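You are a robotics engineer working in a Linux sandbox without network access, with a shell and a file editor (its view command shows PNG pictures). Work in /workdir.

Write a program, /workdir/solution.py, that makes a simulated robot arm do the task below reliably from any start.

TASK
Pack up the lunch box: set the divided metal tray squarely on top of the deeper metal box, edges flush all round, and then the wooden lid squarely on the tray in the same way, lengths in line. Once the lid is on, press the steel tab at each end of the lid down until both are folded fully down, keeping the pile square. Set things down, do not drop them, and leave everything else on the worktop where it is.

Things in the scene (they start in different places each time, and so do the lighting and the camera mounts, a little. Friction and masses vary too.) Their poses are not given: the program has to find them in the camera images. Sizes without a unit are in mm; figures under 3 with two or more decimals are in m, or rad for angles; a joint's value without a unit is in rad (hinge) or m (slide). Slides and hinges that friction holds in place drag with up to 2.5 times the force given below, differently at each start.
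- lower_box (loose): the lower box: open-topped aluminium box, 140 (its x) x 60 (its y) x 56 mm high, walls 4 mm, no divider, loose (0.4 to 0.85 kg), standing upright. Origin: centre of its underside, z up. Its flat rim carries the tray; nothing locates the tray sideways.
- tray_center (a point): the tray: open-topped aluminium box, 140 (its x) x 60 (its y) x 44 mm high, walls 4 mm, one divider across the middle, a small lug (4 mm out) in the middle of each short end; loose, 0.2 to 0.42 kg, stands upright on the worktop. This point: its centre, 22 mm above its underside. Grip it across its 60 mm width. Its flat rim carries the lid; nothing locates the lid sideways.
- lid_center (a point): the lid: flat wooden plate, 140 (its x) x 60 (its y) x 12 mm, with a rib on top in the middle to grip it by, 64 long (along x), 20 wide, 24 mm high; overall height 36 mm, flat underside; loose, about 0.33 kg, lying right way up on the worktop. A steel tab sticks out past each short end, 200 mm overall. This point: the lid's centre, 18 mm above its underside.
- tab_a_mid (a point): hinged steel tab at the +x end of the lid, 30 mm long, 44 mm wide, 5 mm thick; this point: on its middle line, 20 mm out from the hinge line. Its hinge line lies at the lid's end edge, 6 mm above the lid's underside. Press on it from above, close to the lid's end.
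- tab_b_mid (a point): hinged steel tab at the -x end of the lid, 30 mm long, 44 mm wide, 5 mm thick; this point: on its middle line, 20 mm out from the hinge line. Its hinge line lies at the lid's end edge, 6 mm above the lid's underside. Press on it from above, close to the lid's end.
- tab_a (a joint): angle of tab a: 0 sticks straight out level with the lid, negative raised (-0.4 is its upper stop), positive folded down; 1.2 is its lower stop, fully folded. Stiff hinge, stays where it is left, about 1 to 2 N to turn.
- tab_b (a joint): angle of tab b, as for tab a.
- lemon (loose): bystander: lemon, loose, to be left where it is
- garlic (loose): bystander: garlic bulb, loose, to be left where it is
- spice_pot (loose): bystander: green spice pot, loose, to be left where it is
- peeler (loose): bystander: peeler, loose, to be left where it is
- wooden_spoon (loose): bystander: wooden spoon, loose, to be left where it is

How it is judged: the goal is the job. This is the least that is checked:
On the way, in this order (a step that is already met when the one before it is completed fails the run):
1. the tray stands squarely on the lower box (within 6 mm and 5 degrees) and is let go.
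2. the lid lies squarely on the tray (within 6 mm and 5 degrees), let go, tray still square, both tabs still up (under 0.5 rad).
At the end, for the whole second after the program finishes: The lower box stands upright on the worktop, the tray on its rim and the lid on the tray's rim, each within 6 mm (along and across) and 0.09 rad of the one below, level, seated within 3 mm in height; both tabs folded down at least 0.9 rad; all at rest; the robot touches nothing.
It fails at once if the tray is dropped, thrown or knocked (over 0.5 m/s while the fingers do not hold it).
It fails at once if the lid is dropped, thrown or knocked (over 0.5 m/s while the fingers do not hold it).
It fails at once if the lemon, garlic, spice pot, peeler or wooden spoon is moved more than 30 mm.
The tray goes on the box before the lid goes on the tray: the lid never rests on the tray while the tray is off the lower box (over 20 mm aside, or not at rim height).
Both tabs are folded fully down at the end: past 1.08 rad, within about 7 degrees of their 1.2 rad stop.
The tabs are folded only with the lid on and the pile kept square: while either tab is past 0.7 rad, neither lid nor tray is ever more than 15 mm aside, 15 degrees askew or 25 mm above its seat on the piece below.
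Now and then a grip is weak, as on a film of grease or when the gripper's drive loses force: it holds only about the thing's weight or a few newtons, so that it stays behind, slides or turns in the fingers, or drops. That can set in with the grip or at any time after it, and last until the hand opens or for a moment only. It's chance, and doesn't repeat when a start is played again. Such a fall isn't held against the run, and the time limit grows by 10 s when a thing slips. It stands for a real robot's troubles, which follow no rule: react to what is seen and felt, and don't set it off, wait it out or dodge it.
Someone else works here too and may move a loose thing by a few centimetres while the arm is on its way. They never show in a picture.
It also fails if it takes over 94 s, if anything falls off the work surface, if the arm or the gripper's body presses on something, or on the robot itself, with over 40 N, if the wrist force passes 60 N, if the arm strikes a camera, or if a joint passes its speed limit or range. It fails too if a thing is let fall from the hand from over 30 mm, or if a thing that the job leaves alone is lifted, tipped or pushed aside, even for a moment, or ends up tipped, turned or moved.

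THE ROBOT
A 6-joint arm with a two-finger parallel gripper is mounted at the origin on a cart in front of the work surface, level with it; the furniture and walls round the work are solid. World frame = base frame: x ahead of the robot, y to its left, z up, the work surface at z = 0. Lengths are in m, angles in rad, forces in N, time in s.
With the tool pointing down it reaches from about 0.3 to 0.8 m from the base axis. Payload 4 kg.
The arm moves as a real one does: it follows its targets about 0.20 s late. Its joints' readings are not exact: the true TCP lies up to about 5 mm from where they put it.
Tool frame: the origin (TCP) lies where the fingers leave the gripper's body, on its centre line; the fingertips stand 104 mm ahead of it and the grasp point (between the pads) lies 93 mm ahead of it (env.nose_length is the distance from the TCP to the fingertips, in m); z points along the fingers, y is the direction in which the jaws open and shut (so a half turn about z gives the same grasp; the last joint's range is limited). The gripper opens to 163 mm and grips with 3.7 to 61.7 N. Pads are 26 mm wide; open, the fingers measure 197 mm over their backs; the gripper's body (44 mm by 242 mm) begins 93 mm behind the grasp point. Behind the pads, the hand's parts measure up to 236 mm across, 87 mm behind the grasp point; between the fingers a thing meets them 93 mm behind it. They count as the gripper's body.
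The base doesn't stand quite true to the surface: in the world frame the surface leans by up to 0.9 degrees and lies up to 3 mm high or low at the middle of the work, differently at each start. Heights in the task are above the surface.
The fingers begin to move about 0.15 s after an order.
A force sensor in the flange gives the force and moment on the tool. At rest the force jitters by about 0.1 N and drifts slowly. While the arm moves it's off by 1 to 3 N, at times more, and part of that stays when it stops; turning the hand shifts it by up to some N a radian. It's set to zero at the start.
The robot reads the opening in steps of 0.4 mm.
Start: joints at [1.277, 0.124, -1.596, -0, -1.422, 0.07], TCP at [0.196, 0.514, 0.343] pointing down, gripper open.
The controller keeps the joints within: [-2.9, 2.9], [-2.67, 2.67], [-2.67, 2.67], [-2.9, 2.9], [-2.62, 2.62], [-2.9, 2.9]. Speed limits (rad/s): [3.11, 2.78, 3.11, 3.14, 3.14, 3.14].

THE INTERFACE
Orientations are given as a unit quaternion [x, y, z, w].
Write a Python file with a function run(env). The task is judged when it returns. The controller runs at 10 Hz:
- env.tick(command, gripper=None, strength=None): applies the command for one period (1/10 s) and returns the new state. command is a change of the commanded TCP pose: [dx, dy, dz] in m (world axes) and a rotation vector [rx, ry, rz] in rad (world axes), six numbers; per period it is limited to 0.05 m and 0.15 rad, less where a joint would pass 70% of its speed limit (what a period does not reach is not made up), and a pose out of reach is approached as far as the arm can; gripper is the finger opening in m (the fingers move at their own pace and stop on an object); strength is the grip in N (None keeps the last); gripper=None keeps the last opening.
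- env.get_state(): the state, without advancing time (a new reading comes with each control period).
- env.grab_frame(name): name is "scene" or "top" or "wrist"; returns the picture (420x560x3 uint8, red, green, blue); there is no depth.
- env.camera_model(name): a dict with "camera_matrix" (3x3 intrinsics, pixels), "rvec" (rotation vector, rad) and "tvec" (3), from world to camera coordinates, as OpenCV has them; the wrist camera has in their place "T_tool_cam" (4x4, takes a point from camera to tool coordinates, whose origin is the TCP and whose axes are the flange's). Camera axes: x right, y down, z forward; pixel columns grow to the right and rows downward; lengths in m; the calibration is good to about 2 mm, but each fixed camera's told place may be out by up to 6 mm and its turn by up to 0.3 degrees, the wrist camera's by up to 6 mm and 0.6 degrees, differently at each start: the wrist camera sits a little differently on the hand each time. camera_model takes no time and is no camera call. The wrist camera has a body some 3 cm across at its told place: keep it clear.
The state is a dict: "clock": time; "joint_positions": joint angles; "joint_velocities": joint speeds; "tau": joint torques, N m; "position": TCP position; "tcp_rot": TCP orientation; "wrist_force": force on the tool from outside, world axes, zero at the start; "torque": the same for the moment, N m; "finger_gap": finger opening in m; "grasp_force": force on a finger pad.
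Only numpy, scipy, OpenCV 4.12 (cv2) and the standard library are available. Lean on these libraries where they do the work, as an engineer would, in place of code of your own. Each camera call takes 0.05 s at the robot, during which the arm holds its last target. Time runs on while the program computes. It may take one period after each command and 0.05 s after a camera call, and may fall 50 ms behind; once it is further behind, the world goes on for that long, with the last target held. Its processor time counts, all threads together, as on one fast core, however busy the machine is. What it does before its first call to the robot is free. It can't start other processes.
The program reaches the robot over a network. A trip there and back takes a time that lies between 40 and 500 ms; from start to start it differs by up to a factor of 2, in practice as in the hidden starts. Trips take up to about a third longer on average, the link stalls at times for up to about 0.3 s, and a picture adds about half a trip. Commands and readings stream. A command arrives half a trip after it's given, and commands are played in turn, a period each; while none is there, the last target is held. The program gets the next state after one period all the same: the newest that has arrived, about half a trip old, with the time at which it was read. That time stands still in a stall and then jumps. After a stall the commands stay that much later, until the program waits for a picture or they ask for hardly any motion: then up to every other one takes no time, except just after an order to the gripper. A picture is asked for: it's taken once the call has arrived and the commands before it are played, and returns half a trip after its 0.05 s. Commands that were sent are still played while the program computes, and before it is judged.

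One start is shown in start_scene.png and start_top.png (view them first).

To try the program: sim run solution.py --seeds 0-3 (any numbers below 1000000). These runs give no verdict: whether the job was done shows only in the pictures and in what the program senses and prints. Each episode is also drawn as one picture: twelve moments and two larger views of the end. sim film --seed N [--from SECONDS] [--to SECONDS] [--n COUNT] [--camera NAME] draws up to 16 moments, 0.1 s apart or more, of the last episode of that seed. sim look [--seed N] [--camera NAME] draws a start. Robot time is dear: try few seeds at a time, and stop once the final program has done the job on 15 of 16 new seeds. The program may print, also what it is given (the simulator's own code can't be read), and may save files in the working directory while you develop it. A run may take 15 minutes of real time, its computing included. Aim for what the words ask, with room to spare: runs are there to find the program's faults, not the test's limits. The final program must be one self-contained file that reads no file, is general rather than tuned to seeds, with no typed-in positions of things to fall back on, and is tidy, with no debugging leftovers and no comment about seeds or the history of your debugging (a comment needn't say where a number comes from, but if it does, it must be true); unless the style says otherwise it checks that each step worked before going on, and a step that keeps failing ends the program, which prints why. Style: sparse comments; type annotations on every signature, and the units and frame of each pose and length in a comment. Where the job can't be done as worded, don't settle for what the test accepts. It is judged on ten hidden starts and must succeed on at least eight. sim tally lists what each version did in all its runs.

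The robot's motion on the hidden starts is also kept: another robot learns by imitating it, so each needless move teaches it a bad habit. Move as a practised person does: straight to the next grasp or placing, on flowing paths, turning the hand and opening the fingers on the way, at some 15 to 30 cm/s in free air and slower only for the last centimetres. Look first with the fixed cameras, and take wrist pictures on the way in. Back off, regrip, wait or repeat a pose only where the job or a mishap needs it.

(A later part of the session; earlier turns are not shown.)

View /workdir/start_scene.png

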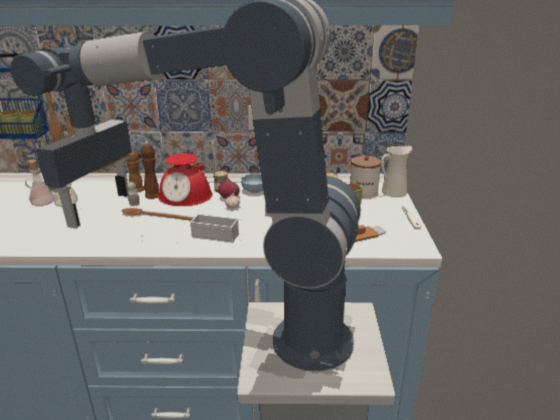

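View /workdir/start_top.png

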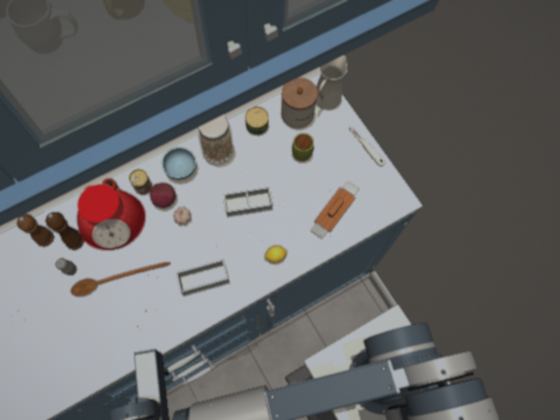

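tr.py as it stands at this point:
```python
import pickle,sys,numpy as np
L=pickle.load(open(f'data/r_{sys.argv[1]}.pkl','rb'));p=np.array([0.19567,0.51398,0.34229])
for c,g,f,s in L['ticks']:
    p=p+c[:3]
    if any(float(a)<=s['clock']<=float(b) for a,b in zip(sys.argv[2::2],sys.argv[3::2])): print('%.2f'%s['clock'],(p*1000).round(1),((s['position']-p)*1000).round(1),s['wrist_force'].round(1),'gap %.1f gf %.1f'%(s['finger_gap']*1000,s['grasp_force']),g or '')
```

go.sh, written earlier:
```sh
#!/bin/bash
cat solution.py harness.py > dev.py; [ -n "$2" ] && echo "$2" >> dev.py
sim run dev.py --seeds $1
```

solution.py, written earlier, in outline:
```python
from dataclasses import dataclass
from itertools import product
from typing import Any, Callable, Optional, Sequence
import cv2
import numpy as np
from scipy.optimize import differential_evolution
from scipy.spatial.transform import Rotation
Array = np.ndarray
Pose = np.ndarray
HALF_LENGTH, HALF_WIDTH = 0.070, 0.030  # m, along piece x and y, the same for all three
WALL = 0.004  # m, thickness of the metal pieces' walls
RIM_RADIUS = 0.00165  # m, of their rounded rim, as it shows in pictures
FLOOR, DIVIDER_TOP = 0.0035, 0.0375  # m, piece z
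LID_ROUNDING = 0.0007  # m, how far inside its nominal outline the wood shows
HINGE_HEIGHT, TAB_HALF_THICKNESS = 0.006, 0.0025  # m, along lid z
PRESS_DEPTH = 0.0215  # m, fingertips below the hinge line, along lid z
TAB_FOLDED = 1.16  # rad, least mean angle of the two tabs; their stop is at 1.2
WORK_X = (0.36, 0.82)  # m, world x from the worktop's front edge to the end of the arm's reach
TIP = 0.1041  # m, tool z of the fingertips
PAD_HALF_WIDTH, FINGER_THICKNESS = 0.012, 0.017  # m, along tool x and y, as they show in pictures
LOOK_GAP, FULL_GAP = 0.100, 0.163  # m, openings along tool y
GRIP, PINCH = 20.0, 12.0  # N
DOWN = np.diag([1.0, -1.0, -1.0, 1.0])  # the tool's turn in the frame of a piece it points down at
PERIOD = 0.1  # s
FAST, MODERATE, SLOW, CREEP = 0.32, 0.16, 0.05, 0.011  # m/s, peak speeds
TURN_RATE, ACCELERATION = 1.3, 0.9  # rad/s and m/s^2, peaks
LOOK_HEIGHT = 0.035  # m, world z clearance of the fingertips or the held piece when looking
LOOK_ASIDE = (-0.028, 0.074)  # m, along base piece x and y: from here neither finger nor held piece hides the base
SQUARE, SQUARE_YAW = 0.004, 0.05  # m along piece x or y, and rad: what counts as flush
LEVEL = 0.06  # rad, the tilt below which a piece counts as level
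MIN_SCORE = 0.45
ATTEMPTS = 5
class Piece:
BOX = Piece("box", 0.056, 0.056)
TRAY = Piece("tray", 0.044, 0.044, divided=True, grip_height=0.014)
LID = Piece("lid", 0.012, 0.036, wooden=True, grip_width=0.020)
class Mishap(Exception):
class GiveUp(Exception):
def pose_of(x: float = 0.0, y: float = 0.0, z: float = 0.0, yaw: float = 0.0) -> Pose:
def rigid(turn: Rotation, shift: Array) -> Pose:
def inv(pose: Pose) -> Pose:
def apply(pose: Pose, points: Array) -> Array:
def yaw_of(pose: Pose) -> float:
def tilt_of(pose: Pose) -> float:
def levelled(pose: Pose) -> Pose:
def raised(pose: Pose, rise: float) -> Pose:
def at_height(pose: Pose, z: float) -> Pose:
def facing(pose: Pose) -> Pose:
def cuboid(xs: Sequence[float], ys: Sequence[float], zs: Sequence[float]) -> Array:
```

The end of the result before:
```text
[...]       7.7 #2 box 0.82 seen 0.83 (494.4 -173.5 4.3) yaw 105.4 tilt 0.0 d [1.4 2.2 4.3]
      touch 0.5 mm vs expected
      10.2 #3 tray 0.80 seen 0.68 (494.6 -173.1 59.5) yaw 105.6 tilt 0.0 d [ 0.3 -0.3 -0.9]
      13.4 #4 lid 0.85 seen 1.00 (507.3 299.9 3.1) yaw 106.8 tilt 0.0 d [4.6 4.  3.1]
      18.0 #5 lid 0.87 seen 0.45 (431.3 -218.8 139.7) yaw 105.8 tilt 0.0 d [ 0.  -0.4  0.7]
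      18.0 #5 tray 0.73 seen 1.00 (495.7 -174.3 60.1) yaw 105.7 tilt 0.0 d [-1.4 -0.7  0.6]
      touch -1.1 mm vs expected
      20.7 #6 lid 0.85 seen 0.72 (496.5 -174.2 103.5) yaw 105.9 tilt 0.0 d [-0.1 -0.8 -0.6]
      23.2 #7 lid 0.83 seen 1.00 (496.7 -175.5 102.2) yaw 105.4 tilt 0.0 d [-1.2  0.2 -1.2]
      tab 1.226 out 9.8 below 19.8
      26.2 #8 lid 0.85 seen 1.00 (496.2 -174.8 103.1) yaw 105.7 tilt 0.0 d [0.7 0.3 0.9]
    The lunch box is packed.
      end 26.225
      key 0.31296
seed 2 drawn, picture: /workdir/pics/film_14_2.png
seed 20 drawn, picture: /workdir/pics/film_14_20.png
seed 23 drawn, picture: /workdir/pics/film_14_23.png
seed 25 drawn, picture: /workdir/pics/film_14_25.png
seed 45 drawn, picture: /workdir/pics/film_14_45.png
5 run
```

```bash
cd /workdir; cat > insp.py <<'E'
from solution import *
import pickle,glob,sys
out=[]
for f in sorted(glob.glob(sys.argv[1]+'/r_*')):
    L=pickle.load(open(f,'rb'))
    if 'inspect' not in L: continue
    cam,K,lid=L['inspect']; im=L['frames'][-1][1]; v=View(im,K,cam)
    ft=v.fit(LID,[lid],(.008,.008,.008,.03,.03,.03)); lid=ft.pose; sg=np.sign(apply(inv(lid),cam[:3,3])[1]); c=.0002
    W=K@inv(cam)[:3]@lid@np.array([[c,0,-.1],[0,0,sg*.03],[0,-c,.02],[0,0,1]])
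    o=cv2.warpPerspective((255*(im[...,::-1]/220).clip(0,1)**.6).astype('u1'),W,(1000,640),flags=cv2.WARP_INVERSE_MAP|cv2.INTER_CUBIC)
    for x in (150,850):
        for y in range(40,620,20): cv2.line(o,(x,y),(x,y+5),(0,0,255))
    for s in(1,-1):
        for a,col in((1.2,(0,255,0)),(1.08,(255,0,0))):
            P=np.array([[s*(.07+r*np.cos(a)+.0025*np.sin(a)),sg*.022,.006-r*np.sin(a)+.0025*np.cos(a)] for r in np.linspace(.01,.028,5)])
            for q in cv2.perspectiveTransform(v.project(apply(lid,P))[None].astype(float),inv(W))[0]: cv2.circle(o,tuple(q.round().astype(int)),2,col,-1)
    cv2.putText(o,f[-9:-4],(400,30),0,1,(0,0,255)); out.append(o)
if len(out)%2: out.append(out[0]*0)
cv2.imwrite('z.png',np.vstack([np.hstack(out[k:k+2]) for k in range(0,len(out),2)]))
E
python3 insp.py old; python3 tr.py 0.29944 14 15.6 18.8 20.3
```

View /workdir/z.png

```text
14.01 [ 513.3 -185.1  125.6] [-1.2 -1.8  6.7] [-0.3  1.2  0.3] gap 54.2 gf 0.0 
14.11 [ 513.3 -185.1  125.6] [-1.1 -1.2  2. ] [-0.8  1.6 -0.6] gap 53.8 gf 0.0 
14.21 [ 513.3 -185.1  125.6] [-0.4 -0.8  1. ] [-1.   1.2 -0.5] gap 53.8 gf 0.0 
14.31 [ 513.3 -185.1  125.6] [ 0.1 -0.5  1.1] [-0.9  1.6 -0.5] gap 40.2 gf 0.0 
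14.41 [ 513.3 -185.1  125.6] [ 0.2 -0.3  1. ] [-4.6  2.8  1.1] gap 21.6 gf 1.0 
14.51 [ 513.3 -185.1  125.6] [ 0.4 -0.3  1. ] [-1.2  0.6  2.7] gap 20.1 gf 20.0 
14.61 [ 513.3 -185.1  129.6] [ 0.4 -0.3 -3.1] [-1.3  0.7  2.5] gap 20.1 gf 20.0 
14.71 [ 513.3 -185.1  140.6] [  0.4  -0.3 -14. ] [-0.2  0.4  1.3] gap 20.1 gf 20.0 
14.81 [ 513.3 -185.1  156.6] [ -1.    0.2 -28.7] [ 0.7  1.2 -2.2] gap 20.1 gf 20.0 
14.91 [ 513.3 -185.1  175.9] [ -3.2   0.9 -40.7] [-0.3  2.1 -4.7] gap 19.7 gf 20.0 
15.01 [ 513.1 -183.8  196.7] [ -2.5  -0.5 -45.9] [-0.4  0.3 -5. ] gap 19.7 gf 20.0 
15.11 [ 512.1 -177.9  217. ] [  0.2  -6.7 -46.1] [-0.9  1.  -3. ] gap 19.7 gf 20.0 
15.21 [ 510.5 -167.5  235.2] [  2.1 -15.6 -44.1] [-0.8  1.  -3.2] gap 19.7 gf 20.0 
15.31 [ 508.2 -153.   249.3] [  3.7 -25.1 -38.7] [-1.   1.2 -3.6] gap 19.7 gf 20.0 
15.41 [ 505.4 -134.8  257.5] [  5.3 -34.2 -28.8] [-1.5  1.  -1.8] gap 19.7 gf 20.0 
15.51 [ 502.  -113.6  258.9] [  8.  -42.6 -13.9] [-0.9  1.2 -1.8] gap 19.7 gf 20.0 
18.83 [514.9 305.9 235.9] [-5.6  0.3 10.8] [-0.1  0.2 -1.8] gap 19.7 gf 20.0 
18.93 [514.9 305.9 234.8] [-2.4 -0.1  6.2] [-0.2  0.3 -3.7] gap 19.7 gf 20.0 
19.03 [514.9 305.9 233.7] [-0.9  0.2  4.7] [-0.7  0.6 -3.4] gap 19.7 gf 20.0 
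19.13 [514.9 305.9 232.6] [-0.   0.5  5. ] [ 0.2 -0.2 -2.9] gap 19.7 gf 20.0 
19.23 [514.9 305.9 231.5] [0.6 0.8 5.3] [ 0.4 -0.2 -2.3] gap 19.7 gf 20.0 
19.33 [514.9 305.9 230.4] [0.6 0.7 4.7] [-0.3  1.  -3. ] gap 19.7 gf 20.0 
19.43 [514.9 305.9 229.3] [0.2 0.3 3.7] [-0.6  0.4 -2.8] gap 19.7 gf 20.0 
19.53 [514.9 305.9 228.2] [0.1 0.1 3.1] [ 0.1  0.1 -2.8] gap 19.7 gf 20.0 
19.63 [514.9 305.9 227.1] [0.1 0.1 3. ] [ 0.1  0.  -3.6] gap 19.7 gf 20.0 
19.73 [514.9 305.9 226. ] [0.1 0.1 3. ] [ 0.4  0.4 -2.9] gap 19.7 gf 20.0 
19.83 [514.9 305.9 224.9] [0.1 0.1 3.2] [-2.5 -1.1  6.8] gap 19.7 gf 20.0 
19.93 [514.9 305.9 228.1] [ 0.3  0.2 -0. ] [-3.3 -1.3  9.5] gap 19.7 gf 20.0 
20.03 [514.9 305.9 228.1] [ 0.5  0.3 -0. ] [-2.2 -1.2  9.2] gap 19.7 gf 20.0 0.163
20.13 [514.9 305.9 228.1] [ 0.5  0.3 -0.1] [-0.1  1.5  1. ] gap 20.1 gf 0.4 
20.23 [514.9 305.9 228.1] [ 0.4  0.3 -0.1] [-0.2  0.5 -0.1] gap 33.4 gf 0.0
```

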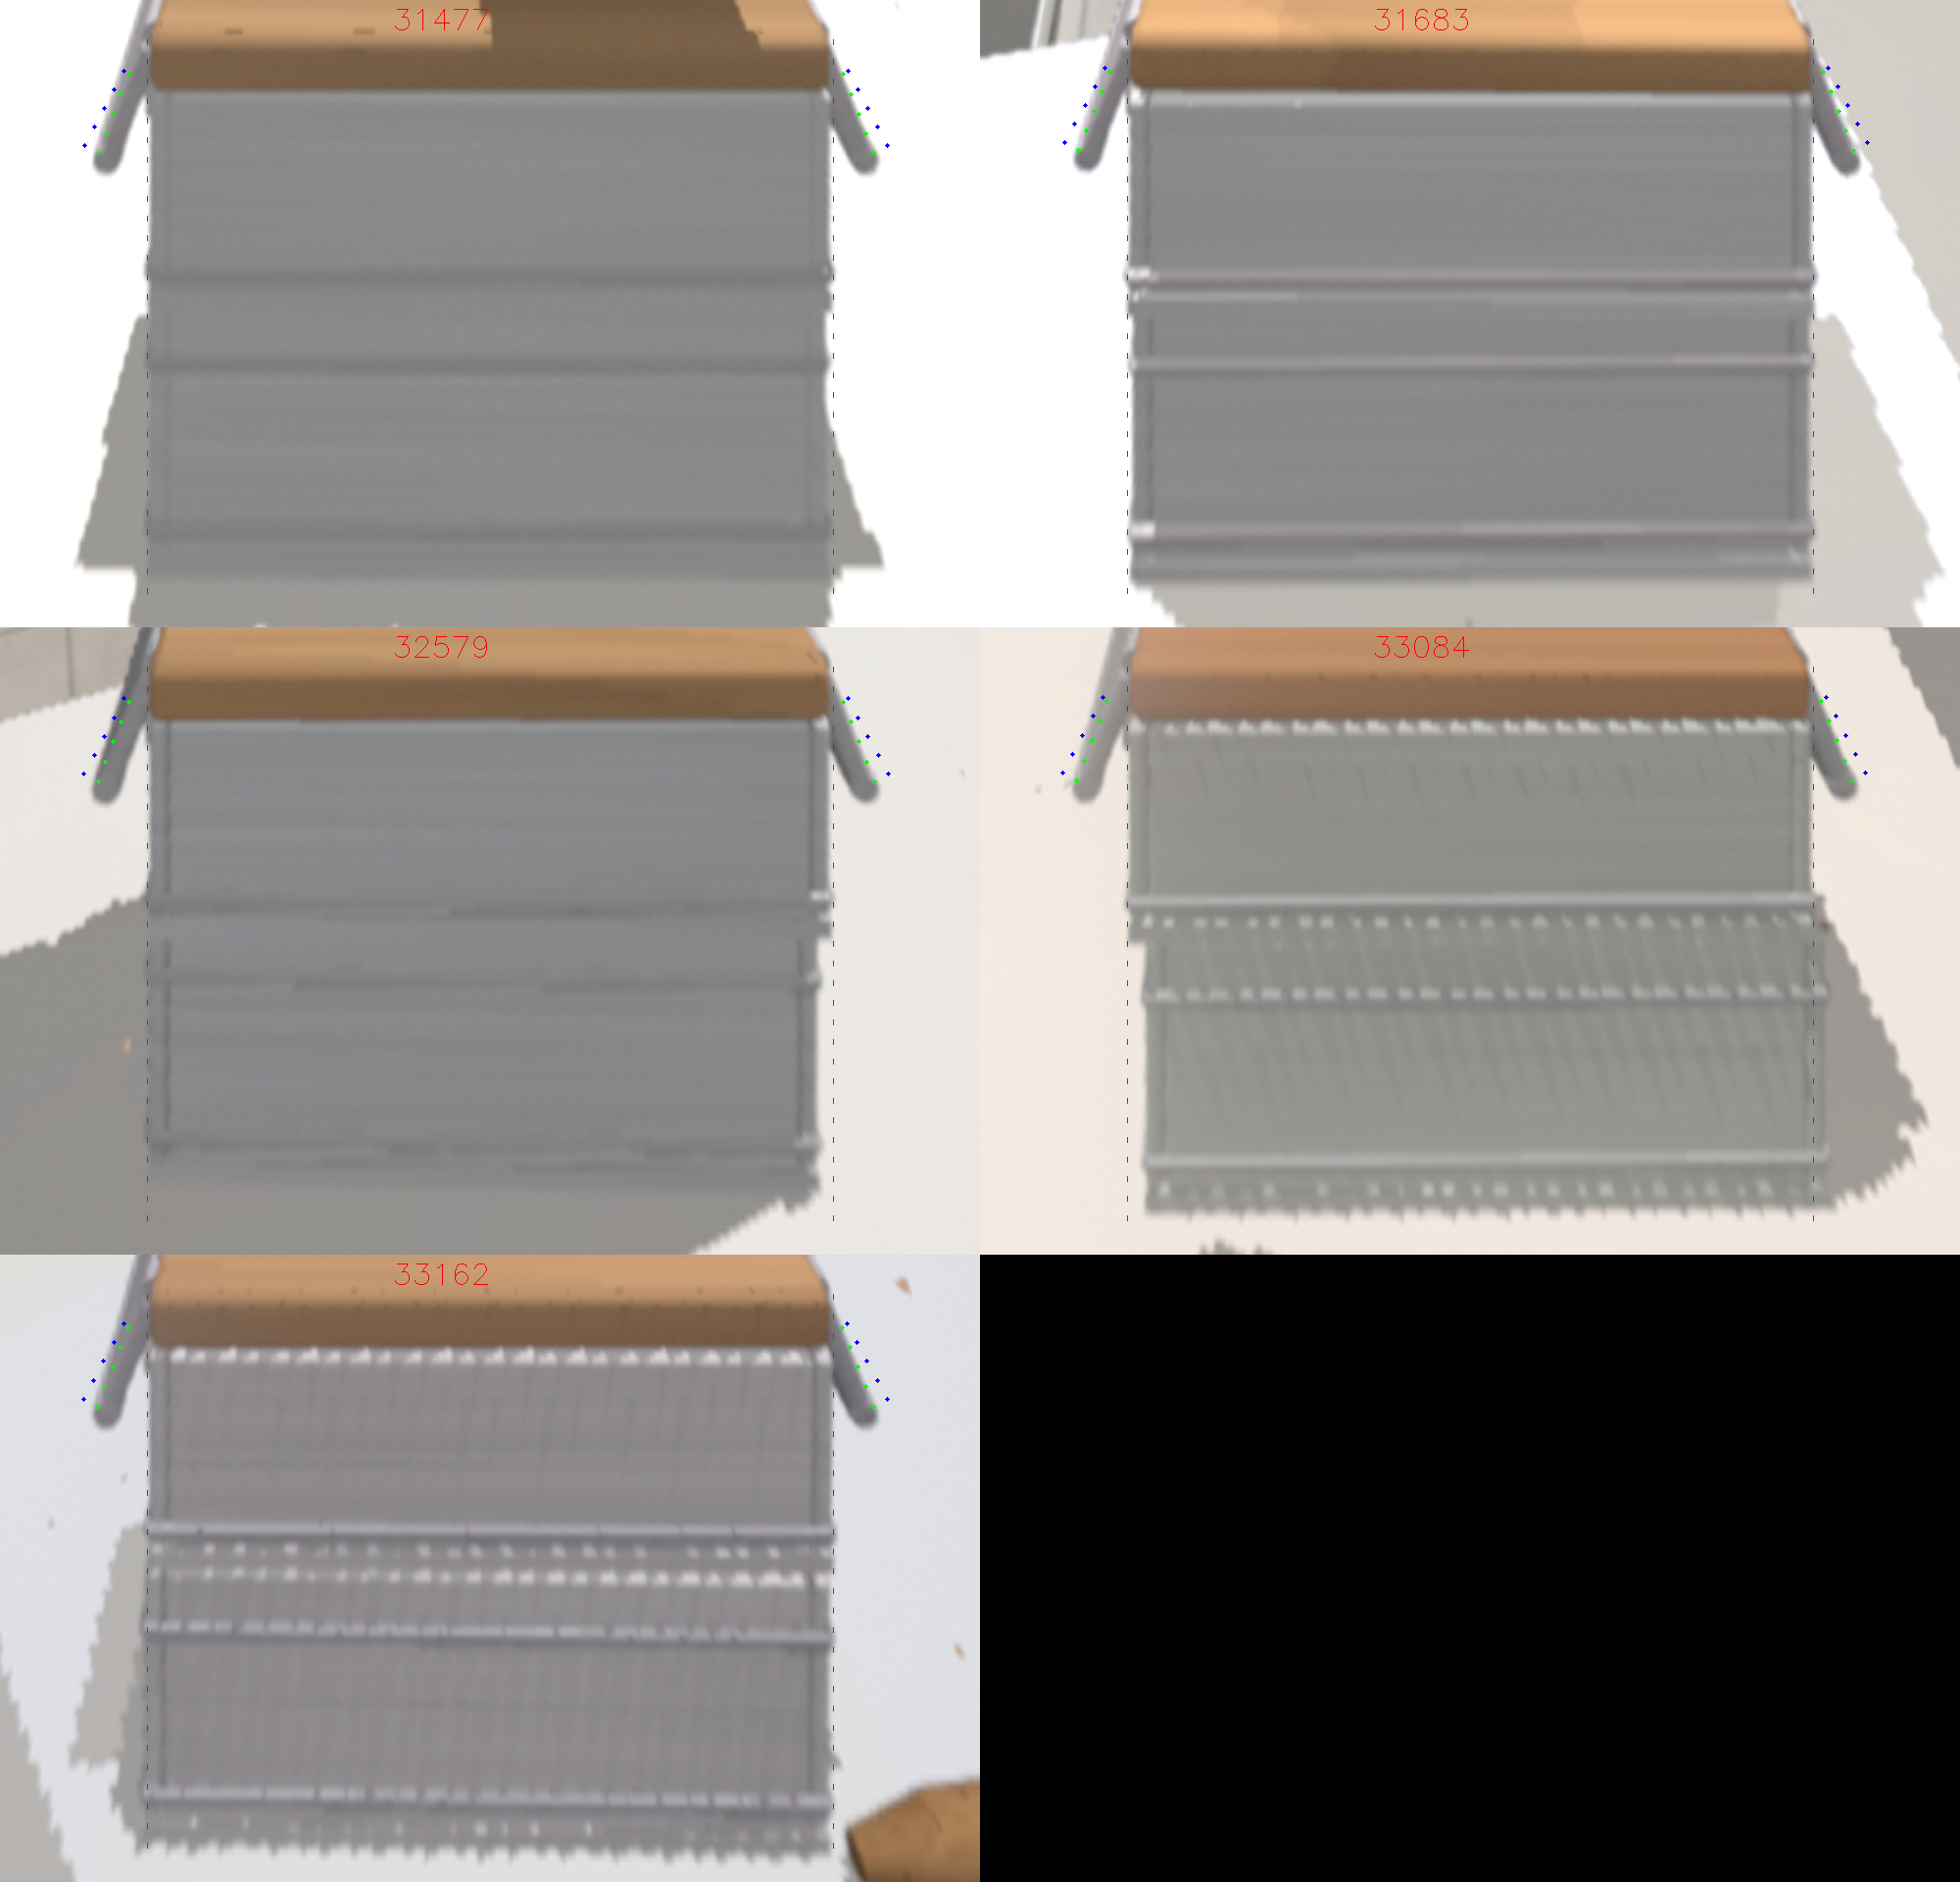

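```bash
cd /workdir; mkdir -p old2; mv data/r_* old2/; ./go.sh 1,6-10 INSPECT=True 2>&1 | grep -v drawn; python3 insp.py data
```

View /workdir/z.png

```text
seed 1: ran (28.03 s, 0.87 s of it while the program computed)
  peaks (forces smoothed over 0.04 s; joint_speed as a share of its limit): {'wrist_N': 17.69, 'joint_speed': 0.59}
  printed:
      calib True [-3.4 -3.1 -3. ]
      4.3 #1 tray 0.68 seen 0.85 (503.0 -210.7 5.4) yaw 84.3 tilt 0.0 d [-14.8  -9.2   5.4]
      7.9 #2 tray 0.58 seen 0.63 (539.3 11.4 89.0) yaw 113.5 tilt 0.0 d [-0.7 -0.3 -2.5]
      7.9 #2 box 0.69 seen 0.78 (602.4 52.0 2.6) yaw 112.0 tilt 0.0 d [-17.9   0.1   2.6]
      touch 1.4 mm vs expected
      10.3 #3 tray 0.61 seen 0.69 (604.4 51.9 57.4) yaw 111.7 tilt 0.0 d [-0.8 -1.8 -1.2]
      12.8 #4 lid 0.81 seen 1.00 (503.4 324.9 1.5) yaw 90.9 tilt 0.0 d [-10.3  -6.5   1.5]
      16.5 #5 lid 0.75 seen 0.55 (545.8 -0.4 137.3) yaw 111.6 tilt 0.0 d [ 0.  -0.3  0.1]
      16.5 #5 tray 0.78 seen 1.00 (604.8 50.1 56.0) yaw 112.1 tilt 0.0 d [-1.9  0.3 -1.4]
      touch 0.4 mm vs expected
      19.0 #6 lid 0.78 seen 0.52 (605.0 50.1 99.6) yaw 112.0 tilt 0.0 d [-0.1 -0.2 -0.4]
      21.4 #7 lid 0.76 seen 1.00 (605.1 49.4 99.4) yaw 111.8 tilt 0.0 d [-0.6  0.2 -0.2]
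      tab 1.221 out 10.0 below 20.0
      24.4 #8 lid 0.79 seen 1.00 (604.6 50.2 100.0) yaw 112.0 tilt 0.0 d [0.9 0.2 0.6]
    The lunch box is packed.
      end 24.4
      key 0.33084
seed 6: ran (28.02 s, 0.9 s of it while the program computed)
  peaks (forces smoothed over 0.04 s; joint_speed as a share of its limit): {'wrist_N': 26.98, 'joint_speed': 0.42}
  printed:
      calib True [-1.3  2.7 -6.3]
      2.6 #1 tray 0.71 seen 1.00 (505.5 288.6 7.4) yaw 80.3 tilt 0.0 d [-0.7 -1.   7.4]
      7.3 #2 tray 0.70 seen 0.67 (437.1 -224.8 89.0) yaw 83.9 tilt 0.1 d [-0.6 -0.  -2.2]
      7.3 #2 box 0.73 seen 0.77 (510.6 -207.8 3.7) yaw 82.7 tilt 0.0 d [-3.1  3.1  3.7]
      touch 2.3 mm vs expected
      9.7 #3 tray 0.72 seen 0.69 (511.8 -208.7 59.8) yaw 82.5 tilt 0.0 d [-0.8 -1.4  0.1]
      12.1 #4 lid 0.84 seen 1.00 (650.3 64.4 2.3) yaw 107.0 tilt 0.0 d [-0.8  3.   2.3]
      16.0 #5 lid 0.85 seen 0.45 (435.7 -226.3 140.6) yaw 82.3 tilt 0.0 d [-0.2 -0.2  1.2]
      16.0 #5 tray 0.73 seen 1.00 (511.3 -210.2 60.4) yaw 82.7 tilt 0.0 d [-1.5  0.3  0.6]
      touch -1.6 mm vs expected
      18.9 #6 lid 0.85 seen 0.72 (512.1 -210.5 103.3) yaw 82.5 tilt 0.0 d [-0.2 -0.9 -1.1]
      21.4 #7 lid 0.83 seen 1.00 (511.6 -210.9 102.3) yaw 82.3 tilt 0.0 d [-0.5  0.5 -1. ]
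      tab 1.228 out 9.8 below 20.0
      24.4 #8 lid 0.83 seen 1.00 (511.9 -211.0 103.1) yaw 82.3 tilt 0.0 d [-0.1 -0.4  0.8]
    The lunch box is packed.
      end 24.3917
      key 0.28465
seed 7: ran (33.78 s, 1.0 s of it while the program computed)
  peaks (forces smoothed over 0.04 s; joint_speed as a share of its limit): {'wrist_N': 17.34, 'joint_speed': 0.43}
  printed:
      calib True [-1.6 -0.5 -3.3]
      3.6 #1 tray 0.69 seen 1.00 (602.0 78.2 3.4) yaw 105.7 tilt 0.0 d [-3.1  4.9  3.4]
      7.4 #2 tray 0.72 seen 0.59 (443.4 -184.0 91.0) yaw 75.2 tilt 0.1 d [ 0.4  0.3 -1.2]
      7.4 #2 box 0.73 seen 0.76 (516.7 -187.2 -1.0) yaw 74.9 tilt 0.0 d [-10.6   2.3  -1. ]
      touch 0.6 mm vs expected
      10.0 #3 tray 0.73 seen 0.68 (518.6 -185.4 57.1) yaw 75.0 tilt 0.0 d [ 2.3 -1.4  2.1]
      13.5 #4 lid 0.82 seen 1.00 (510.1 321.0 4.0) yaw 77.8 tilt 0.0 d [-4.5  2.2  4. ]
    At 15.3 s, trying to set the lid on the tray: the lid slipped out of the fingers.
      17.1 #5 lid 0.83 seen 1.00 (508.2 320.6 4.3) yaw 77.8 tilt 0.0 d [-0.8  1.8  0.3]
      21.8 #6 lid 0.82 seen 0.47 (440.7 -191.6 138.6) yaw 75.1 tilt 0.1 d [ 0.4 -0.6  1.5]
      21.8 #6 tray 0.73 seen 1.00 (518.2 -188.5 55.2) yaw 74.8 tilt 0.0 d [-3.1 -0.5 -1.9]
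      touch -1.1 mm vs expected
      24.6 #7 lid 0.80 seen 0.72 (519.0 -187.9 98.2) yaw 74.8 tilt 0.0 d [ 0.8 -0.6 -1. ]
      27.1 #8 lid 0.81 seen 1.00 (518.9 -188.4 98.3) yaw 74.8 tilt 0.0 d [-0.6 -0.   0.1]
      tab 1.234 out 9.8 below 20.3
      30.1 #9 lid 0.81 seen 1.00 (518.6 -188.1 99.0) yaw 74.9 tilt 0.0 d [0.2 0.4 0.7]
    The lunch box is packed.
      end 30.0833
      key 0.33769
seed 8: ran (29.92 s, 0.76 s of it while the program computed)
  peaks (forces smoothed over 0.04 s; joint_speed as a share of its limit): {'wrist_N': 17.94, 'joint_speed': 0.51}; upsets: ['tray was moved 16 mm at 3.1 s']
  printed:
      calib True [-2.3 -0.8 -3. ]
      4.3 #1 tray 0.74 seen 1.00 (485.9 -171.2 4.1) yaw 82.6 tilt 0.0 d [12.8 -7.8  4.1]
      8.8 #2 tray 0.76 seen 0.59 (424.7 281.2 88.6) yaw 105.1 tilt 0.0 d [-0.   0.2 -2.9]
      8.8 #2 box 0.75 seen 0.84 (493.4 326.1 1.7) yaw 104.2 tilt 0.0 d [-3.  -3.5  1.7]
      touch 1.9 mm vs expected
      11.5 #3 tray 0.74 seen 0.68 (494.1 327.0 57.0) yaw 104.4 tilt 0.0 d [ 0.7 -0.9 -0.7]
      14.0 #4 lid 0.83 seen 1.00 (642.7 49.7 0.6) yaw 76.6 tilt 0.0 d [-0.4 -2.8  0.6]
      17.9 #5 lid 0.83 seen 0.47 (430.1 281.4 136.9) yaw 104.4 tilt 0.0 d [ 0.3 -0.2  0.5]
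      17.9 #5 tray 0.73 seen 1.00 (495.4 326.6 57.2) yaw 104.2 tilt 0.0 d [-0.7 -1.2  0.2]
      touch -0.3 mm vs expected
      20.7 #6 lid 0.82 seen 0.72 (496.0 327.2 100.4) yaw 104.4 tilt 0.0 d [ 0.4 -0.8 -0.7]
      23.1 #7 lid 0.81 seen 1.00 (496.4 326.5 99.8) yaw 103.8 tilt 0.0 d [-0.8 -0.1 -0.6]
      tab 1.226 out 10.2 below 20.9
      26.2 #8 lid 0.81 seen 1.00 (496.3 326.0 100.1) yaw 104.1 tilt 0.0 d [-0.5  0.2  0.3]
    The lunch box is packed.
      end 26.225
      key 0.32629
seed 9: ran (30.86 s, 0.88 s of it while the program computed)
  peaks (forces smoothed over 0.04 s; joint_speed as a share of its limit): {'wrist_N': 30.66, 'joint_speed': 0.39}; upsets: ['tray was moved 22 mm at 2.6 s']
  printed:
      calib True [-0.7  3.5 -3.2]
      3.8 #1 tray 0.75 seen 1.00 (612.4 71.5 1.1) yaw 110.7 tilt 0.0 d [-4.6 26.3  1.1]
      8.1 #2 tray 0.74 seen 0.60 (411.1 -228.0 91.0) yaw 104.8 tilt 0.0 d [-0.6  0.  -0.8]
      8.1 #2 box 0.75 seen 0.70 (471.8 -187.4 2.5) yaw 103.3 tilt 0.0 d [-4.5  4.2  2.5]
      touch 1.1 mm vs expected
      10.6 #3 tray 0.75 seen 0.68 (472.7 -188.0 58.9) yaw 103.2 tilt 0.0 d [-0.8 -0.7  0.4]
      13.9 #4 lid 0.82 seen 1.00 (525.4 285.3 -0.6) yaw 66.6 tilt 0.0 d [-4.1  1.9 -0.6]
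      18.7 #5 lid 0.83 seen 0.44 (407.1 -231.8 139.3) yaw 103.0 tilt 0.0 d [-0.6 -0.1  0.9]
      18.7 #5 tray 0.69 seen 1.00 (473.7 -189.1 58.6) yaw 103.2 tilt 0.0 d [-1.3 -0.7 -0.3]
      touch -0.3 mm vs expected
      21.5 #6 lid 0.81 seen 0.69 (474.3 -190.0 102.5) yaw 103.2 tilt 0.0 d [-1.1 -0.5 -0.1]
      24.0 #7 lid 0.80 seen 1.00 (474.4 -190.7 100.9) yaw 102.7 tilt 0.0 d [-0.7  0.1 -1.5]
      tab 1.215 out 10.2 below 20.2
      27.2 #8 lid 0.80 seen 1.00 (474.7 -190.1 101.9) yaw 102.6 tilt 0.0 d [ 0.6 -0.4  0.9]
    The lunch box is packed.
      end 27.1583
      key 0.30097
seed 10: ran (28.87 s, 0.82 s of it while the program computed)
  peaks (forces smoothed over 0.04 s; joint_speed as a share of its limit): {'wrist_N': 25.04, 'joint_speed': 0.4}
  printed:
      calib True [-4.4 -2.9  0.7]
      3.7 #1 tray 0.68 seen 0.93 (616.5 33.5 1.6) yaw 106.9 tilt 0.0 d [-10.4   0.7   1.6]
      7.4 #2 tray 0.68 seen 0.59 (420.0 -148.8 94.3) yaw 72.0 tilt 0.0 d [ 2.  -0.9  2.9]
      7.4 #2 box 0.71 seen 0.80 (494.2 -157.1 1.8) yaw 70.9 tilt 0.0 d [-10.   -0.8   1.8]
      touch -0.2 mm vs expected
      10.0 #3 tray 0.70 seen 0.68 (496.7 -155.6 60.1) yaw 70.7 tilt 0.0 d [ 2.2 -1.9  2.3]
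      13.0 #4 lid 0.83 seen 1.00 (529.8 280.2 3.6) yaw 80.6 tilt 0.0 d [-4.8 -2.2  3.6]
      17.3 #5 lid 0.84 seen 0.52 (417.4 -156.6 140.1) yaw 70.6 tilt 0.1 d [-0.1 -0.2  1.2]
      17.3 #5 tray 0.73 seen 1.00 (495.2 -157.8 58.2) yaw 70.8 tilt 0.0 d [-2.6  0.8 -1.9]
      touch -1.0 mm vs expected
      19.9 #6 lid 0.79 seen 0.50 (496.2 -158.2 102.7) yaw 70.8 tilt 0.0 d [ 0.  -1.   0.5]
      22.3 #7 lid 0.82 seen 1.00 (495.5 -158.6 100.9) yaw 70.5 tilt 0.0 d [-0.7  0.5 -1.8]
      tab 1.224 out 10.0 below 20.2
      25.2 #8 lid 0.83 seen 1.00 (495.7 -158.4 101.5) yaw 70.6 tilt 0.0 d [ 0.3 -0.1  0.6]
    The lunch box is packed.
      end 25.225
      key 0.32779
6 run
```

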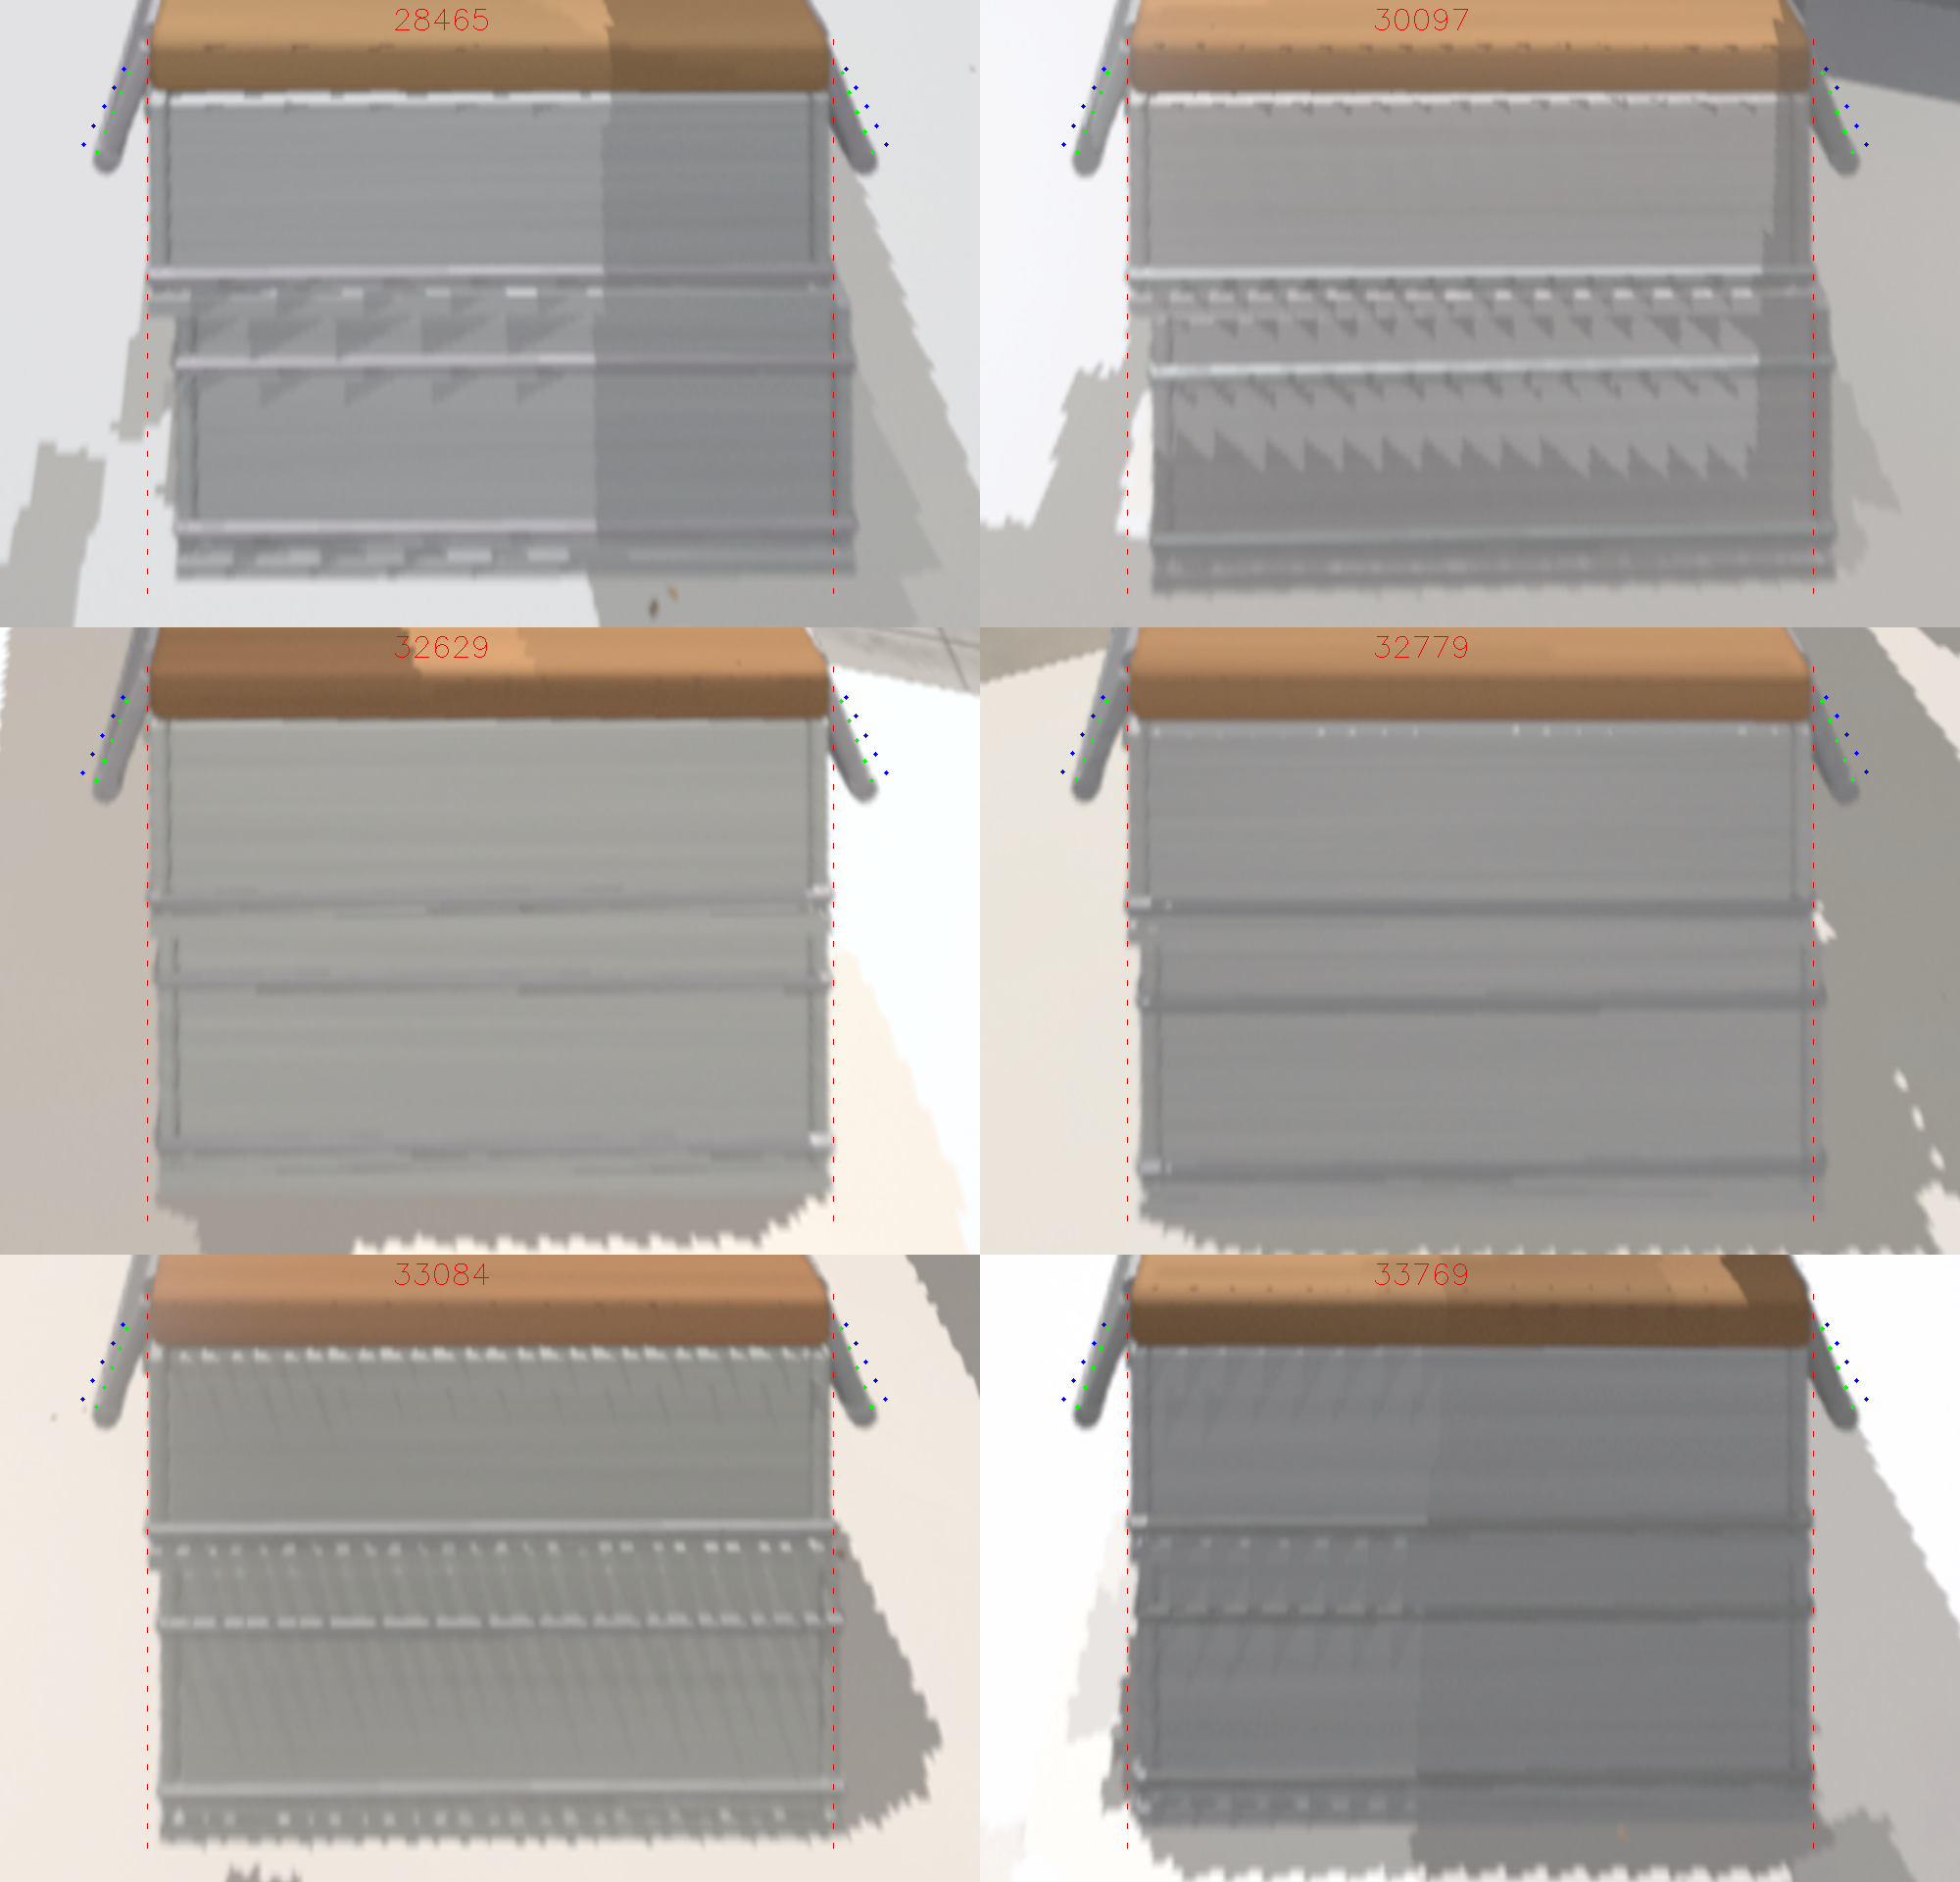

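```bash
cd /workdir; cat solution.py > exp.py; cat >> exp.py <<'E'
def run(env):
    j=Job(env); j.survey((BOX,TRAY,LID)); j.look_at(LID); a=j.arm; P=a.command; L=j.where[LID]
    az=np.arctan2(P[1,3],P[0,3]); r=np.hypot(*P[:2,3]); rad=np.array([np.cos(az),np.sin(az),0]); tan=np.array([-rad[1],rad[0],0])
    print('r',r,'az',az)
    for t,d,z in [(0,0,0),(-15,0,0),(-30,0,0),(-28,0,0),(-26,0,0),(-22,0,0),(0,0,0),(15,0,0),(13,0,0),(11,0,0),(0,0,0),(0,-30,0),(0,0,0),(0,20,0),(0,0,0),(0,0,30),(0,0,0),(15,0,0),(15,-30,0),(15,0,0),(15,0,30),(15,0,0)]:
        a.move([(pose_of(yaw=t/1000/r)@pose_of(*(rad*d/1000+[0,0,z/1000]))@P,MODERATE)]); a.wait(lambda:False,.4)
        v,T=a.wrist_view(); f=v.fit(LID,[L],(.006,.006,.006,0,0,.03)); e=(f.pose-L)[:3,3]*1000
        print(t,d,z,'tan %.2f rad %.2f z %.2f yaw %.2f'%(e@tan,e@rad,e[2],np.degrees(yaw_of(f.pose)-yaw_of(L))),'q1 %.2f'%((a.state['joint_positions'][0]-az)*r*1000),'tau %.2f'%a.state['tau'][0])
E
sim run exp.py --seeds 6,9,2 | grep -v drawn
```

```text
seed 6: ran (24.98 s, 0.32 s of it while the program computed)
  peaks (forces smoothed over 0.04 s; joint_speed as a share of its limit): {'wrist_N': 0.74, 'joint_speed': 0.28}
  printed:
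    r 0.6562470778632947 az 0.10087854860767397
    0 0 0 tan 0.48 rad -0.38 z 0.04 yaw -0.06 q1 38.53 tau -8.36
    -15 0 0 tan 0.33 rad -0.06 z -0.10 yaw -0.04 q1 23.69 tau -8.30
    -30 0 0 tan 0.18 rad 0.02 z -0.28 yaw -0.07 q1 8.69 tau -8.30
    -28 0 0 tan 0.61 rad 0.03 z -0.36 yaw -0.02 q1 9.29 tau 7.90
    -26 0 0 tan 0.20 rad -0.04 z -0.36 yaw -0.03 q1 12.50 tau 7.78
    -22 0 0 tan 0.24 rad -0.06 z -0.32 yaw -0.03 q1 16.49 tau 7.68
    0 0 0 tan 0.41 rad -0.32 z 0.06 yaw -0.08 q1 38.27 tau 7.81
    15 0 0 tan 0.49 rad -0.53 z 0.30 yaw -0.07 q1 53.35 tau 7.79
    13 0 0 tan 0.08 rad -0.55 z 0.26 yaw -0.08 q1 52.75 tau -8.43
    11 0 0 tan 0.52 rad -0.52 z 0.23 yaw -0.05 q1 49.54 tau -8.31
    0 0 0 tan 0.36 rad -0.38 z -0.08 yaw -0.13 q1 38.63 tau -8.13
    0 -30 0 tan 0.30 rad -0.82 z -0.34 yaw 0.01 q1 39.83 tau 7.61
    0 0 0 tan 0.01 rad -0.11 z 0.37 yaw -0.13 q1 39.11 tau -8.13
    0 20 0 tan 0.65 rad -0.15 z 0.23 yaw -0.05 q1 37.37 tau -8.14
    0 0 0 tan 0.33 rad -0.63 z -0.42 yaw -0.12 q1 37.37 tau 8.15
    0 0 30 tan 0.17 rad -0.28 z 0.06 yaw -0.05 q1 38.53 tau 7.63
    0 0 0 tan 0.43 rad -0.40 z -0.06 yaw -0.08 q1 38.53 tau 7.37
    15 0 0 tan 0.54 rad -0.57 z 0.34 yaw -0.03 q1 53.35 tau 7.80
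    15 -30 0 tan 0.04 rad -1.05 z -0.07 yaw 0.04 q1 55.36 tau 7.62
    15 0 0 tan 0.23 rad -0.25 z 0.53 yaw -0.08 q1 53.91 tau -8.14
    15 0 30 tan 0.29 rad -0.76 z 0.14 yaw -0.02 q1 53.51 tau -8.19
    15 0 0 tan 0.50 rad -0.61 z 0.10 yaw -0.05 q1 53.51 tau -8.02
seed 9: ran (25.13 s, 0.39 s of it while the program computed)
  peaks (forces smoothed over 0.04 s; joint_speed as a share of its limit): {'wrist_N': 0.73, 'joint_speed': 0.17}
  printed:
    r 0.6022829297127941 az 0.49926278339340513
    0 0 0 tan 0.27 rad -0.38 z 0.12 yaw -0.03 q1 38.58 tau -8.20
    -15 0 0 tan 0.33 rad -0.34 z -0.09 yaw -0.05 q1 23.74 tau -8.26
    -30 0 0 tan 0.20 rad -0.34 z -0.37 yaw -0.12 q1 8.74 tau -8.25
    -28 0 0 tan 0.80 rad -0.38 z -0.50 yaw 0.06 q1 9.69 tau 7.80
    -26 0 0 tan 0.24 rad -0.40 z -0.40 yaw -0.05 q1 12.55 tau 7.93
    -22 0 0 tan 0.16 rad -0.34 z -0.19 yaw -0.01 q1 16.54 tau 7.85
    0 0 0 tan 0.26 rad -0.39 z 0.05 yaw -0.04 q1 38.32 tau 8.11
    15 0 0 tan 0.46 rad -0.66 z 0.06 yaw 0.01 q1 53.40 tau 8.01
    13 0 0 tan -0.22 rad -0.54 z 0.16 yaw -0.12 q1 52.46 tau -8.05
    11 0 0 tan 0.36 rad -0.53 z 0.05 yaw -0.02 q1 49.59 tau -8.17
    0 0 0 tan 0.24 rad -0.45 z -0.07 yaw -0.04 q1 38.69 tau -8.11
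    0 -30 0 tan 0.19 rad -1.02 z -0.42 yaw -0.01 q1 40.28 tau 7.77
    0 0 0 tan -0.02 rad -0.09 z 0.35 yaw -0.08 q1 38.85 tau -8.03
    0 20 0 tan 0.53 rad -0.01 z 0.31 yaw 0.05 q1 37.33 tau -8.01
    0 0 0 tan 0.44 rad -0.69 z -0.23 yaw -0.05 q1 37.57 tau 8.21
    0 0 30 tan 0.29 rad -0.22 z -0.00 yaw -0.10 q1 38.59 tau 7.71
    0 0 0 tan 0.24 rad -0.47 z -0.03 yaw -0.01 q1 38.59 tau 7.29
    15 0 0 tan 0.39 rad -0.55 z 0.12 yaw -0.14 q1 53.40 tau 8.05
    15 -30 0 tan 0.00 rad -1.15 z -0.31 yaw -0.03 q1 55.58 tau 7.79
    15 0 0 tan 0.18 rad -0.30 z 0.25 yaw 0.04 q1 53.81 tau -8.06
    15 0 30 tan 0.26 rad -0.58 z -0.26 yaw 0.02 q1 53.56 tau -7.93
    15 0 0 tan 0.45 rad -0.69 z -0.08 yaw -0.01 q1 53.56 tau -7.62
seed 2: ran (26.07 s, 0.45 s of it while the program computed)
  peaks (forces smoothed over 0.04 s; joint_speed as a share of its limit): {'wrist_N': 0.7, 'joint_speed': 0.26}
  printed:
    r 0.5193039102881833 az -0.3308391857744105
    0 0 0 tan 0.42 rad -0.55 z -0.10 yaw -0.02 q1 38.54 tau -8.39
    -15 0 0 tan 0.33 rad -0.45 z -0.36 yaw 0.04 q1 23.70 tau -8.42
    -30 0 0 tan 0.27 rad -0.29 z -0.45 yaw 0.04 q1 8.70 tau -8.42
    -28 0 0 tan 0.72 rad -0.31 z -0.42 yaw 0.07 q1 9.90 tau 7.54
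    -26 0 0 tan 0.28 rad -0.30 z -0.44 yaw 0.05 q1 12.51 tau 7.75
    -22 0 0 tan 0.32 rad -0.37 z -0.42 yaw 0.05 q1 16.50 tau 7.70
    0 0 0 tan 0.43 rad -0.58 z -0.12 yaw -0.03 q1 38.30 tau 7.84
    15 0 0 tan 0.58 rad -0.74 z 0.02 yaw -0.02 q1 53.37 tau 7.79
    13 0 0 tan 0.12 rad -0.68 z 0.01 yaw -0.04 q1 52.17 tau -8.16
    11 0 0 tan 0.51 rad -0.66 z -0.09 yaw 0.06 q1 49.56 tau -8.37
    0 0 0 tan 0.49 rad -0.56 z -0.05 yaw -0.03 q1 38.66 tau -8.36
    0 -30 0 tan 0.30 rad -0.98 z -0.36 yaw -0.04 q1 40.71 tau 7.69
    0 0 0 tan 0.30 rad -0.30 z -0.03 yaw -0.03 q1 38.71 tau -8.28
    0 20 0 tan 0.59 rad -0.38 z -0.36 yaw 0.20 q1 37.11 tau -8.26
    0 0 0 tan 0.77 rad -0.85 z -0.30 yaw 0.01 q1 38.00 tau 7.59
    0 0 30 tan 0.38 rad -0.37 z -0.27 yaw 0.01 q1 38.56 tau 7.50
    0 0 0 tan 0.47 rad -0.67 z -0.34 yaw 0.00 q1 38.56 tau 6.95
    15 0 0 tan 0.55 rad -0.80 z -0.17 yaw -0.00 q1 53.37 tau 7.79
    15 -30 0 tan 0.24 rad -1.13 z -0.21 yaw -0.03 q1 55.87 tau 7.75
    15 0 0 tan 0.44 rad -0.44 z 0.22 yaw -0.05 q1 53.70 tau -8.28
    15 0 30 tan 0.42 rad -0.74 z -0.13 yaw 0.08 q1 53.52 tau -8.04
    15 0 0 tan 0.50 rad -0.79 z -0.27 yaw 0.04 q1 53.52 tau -7.70
3 run
```

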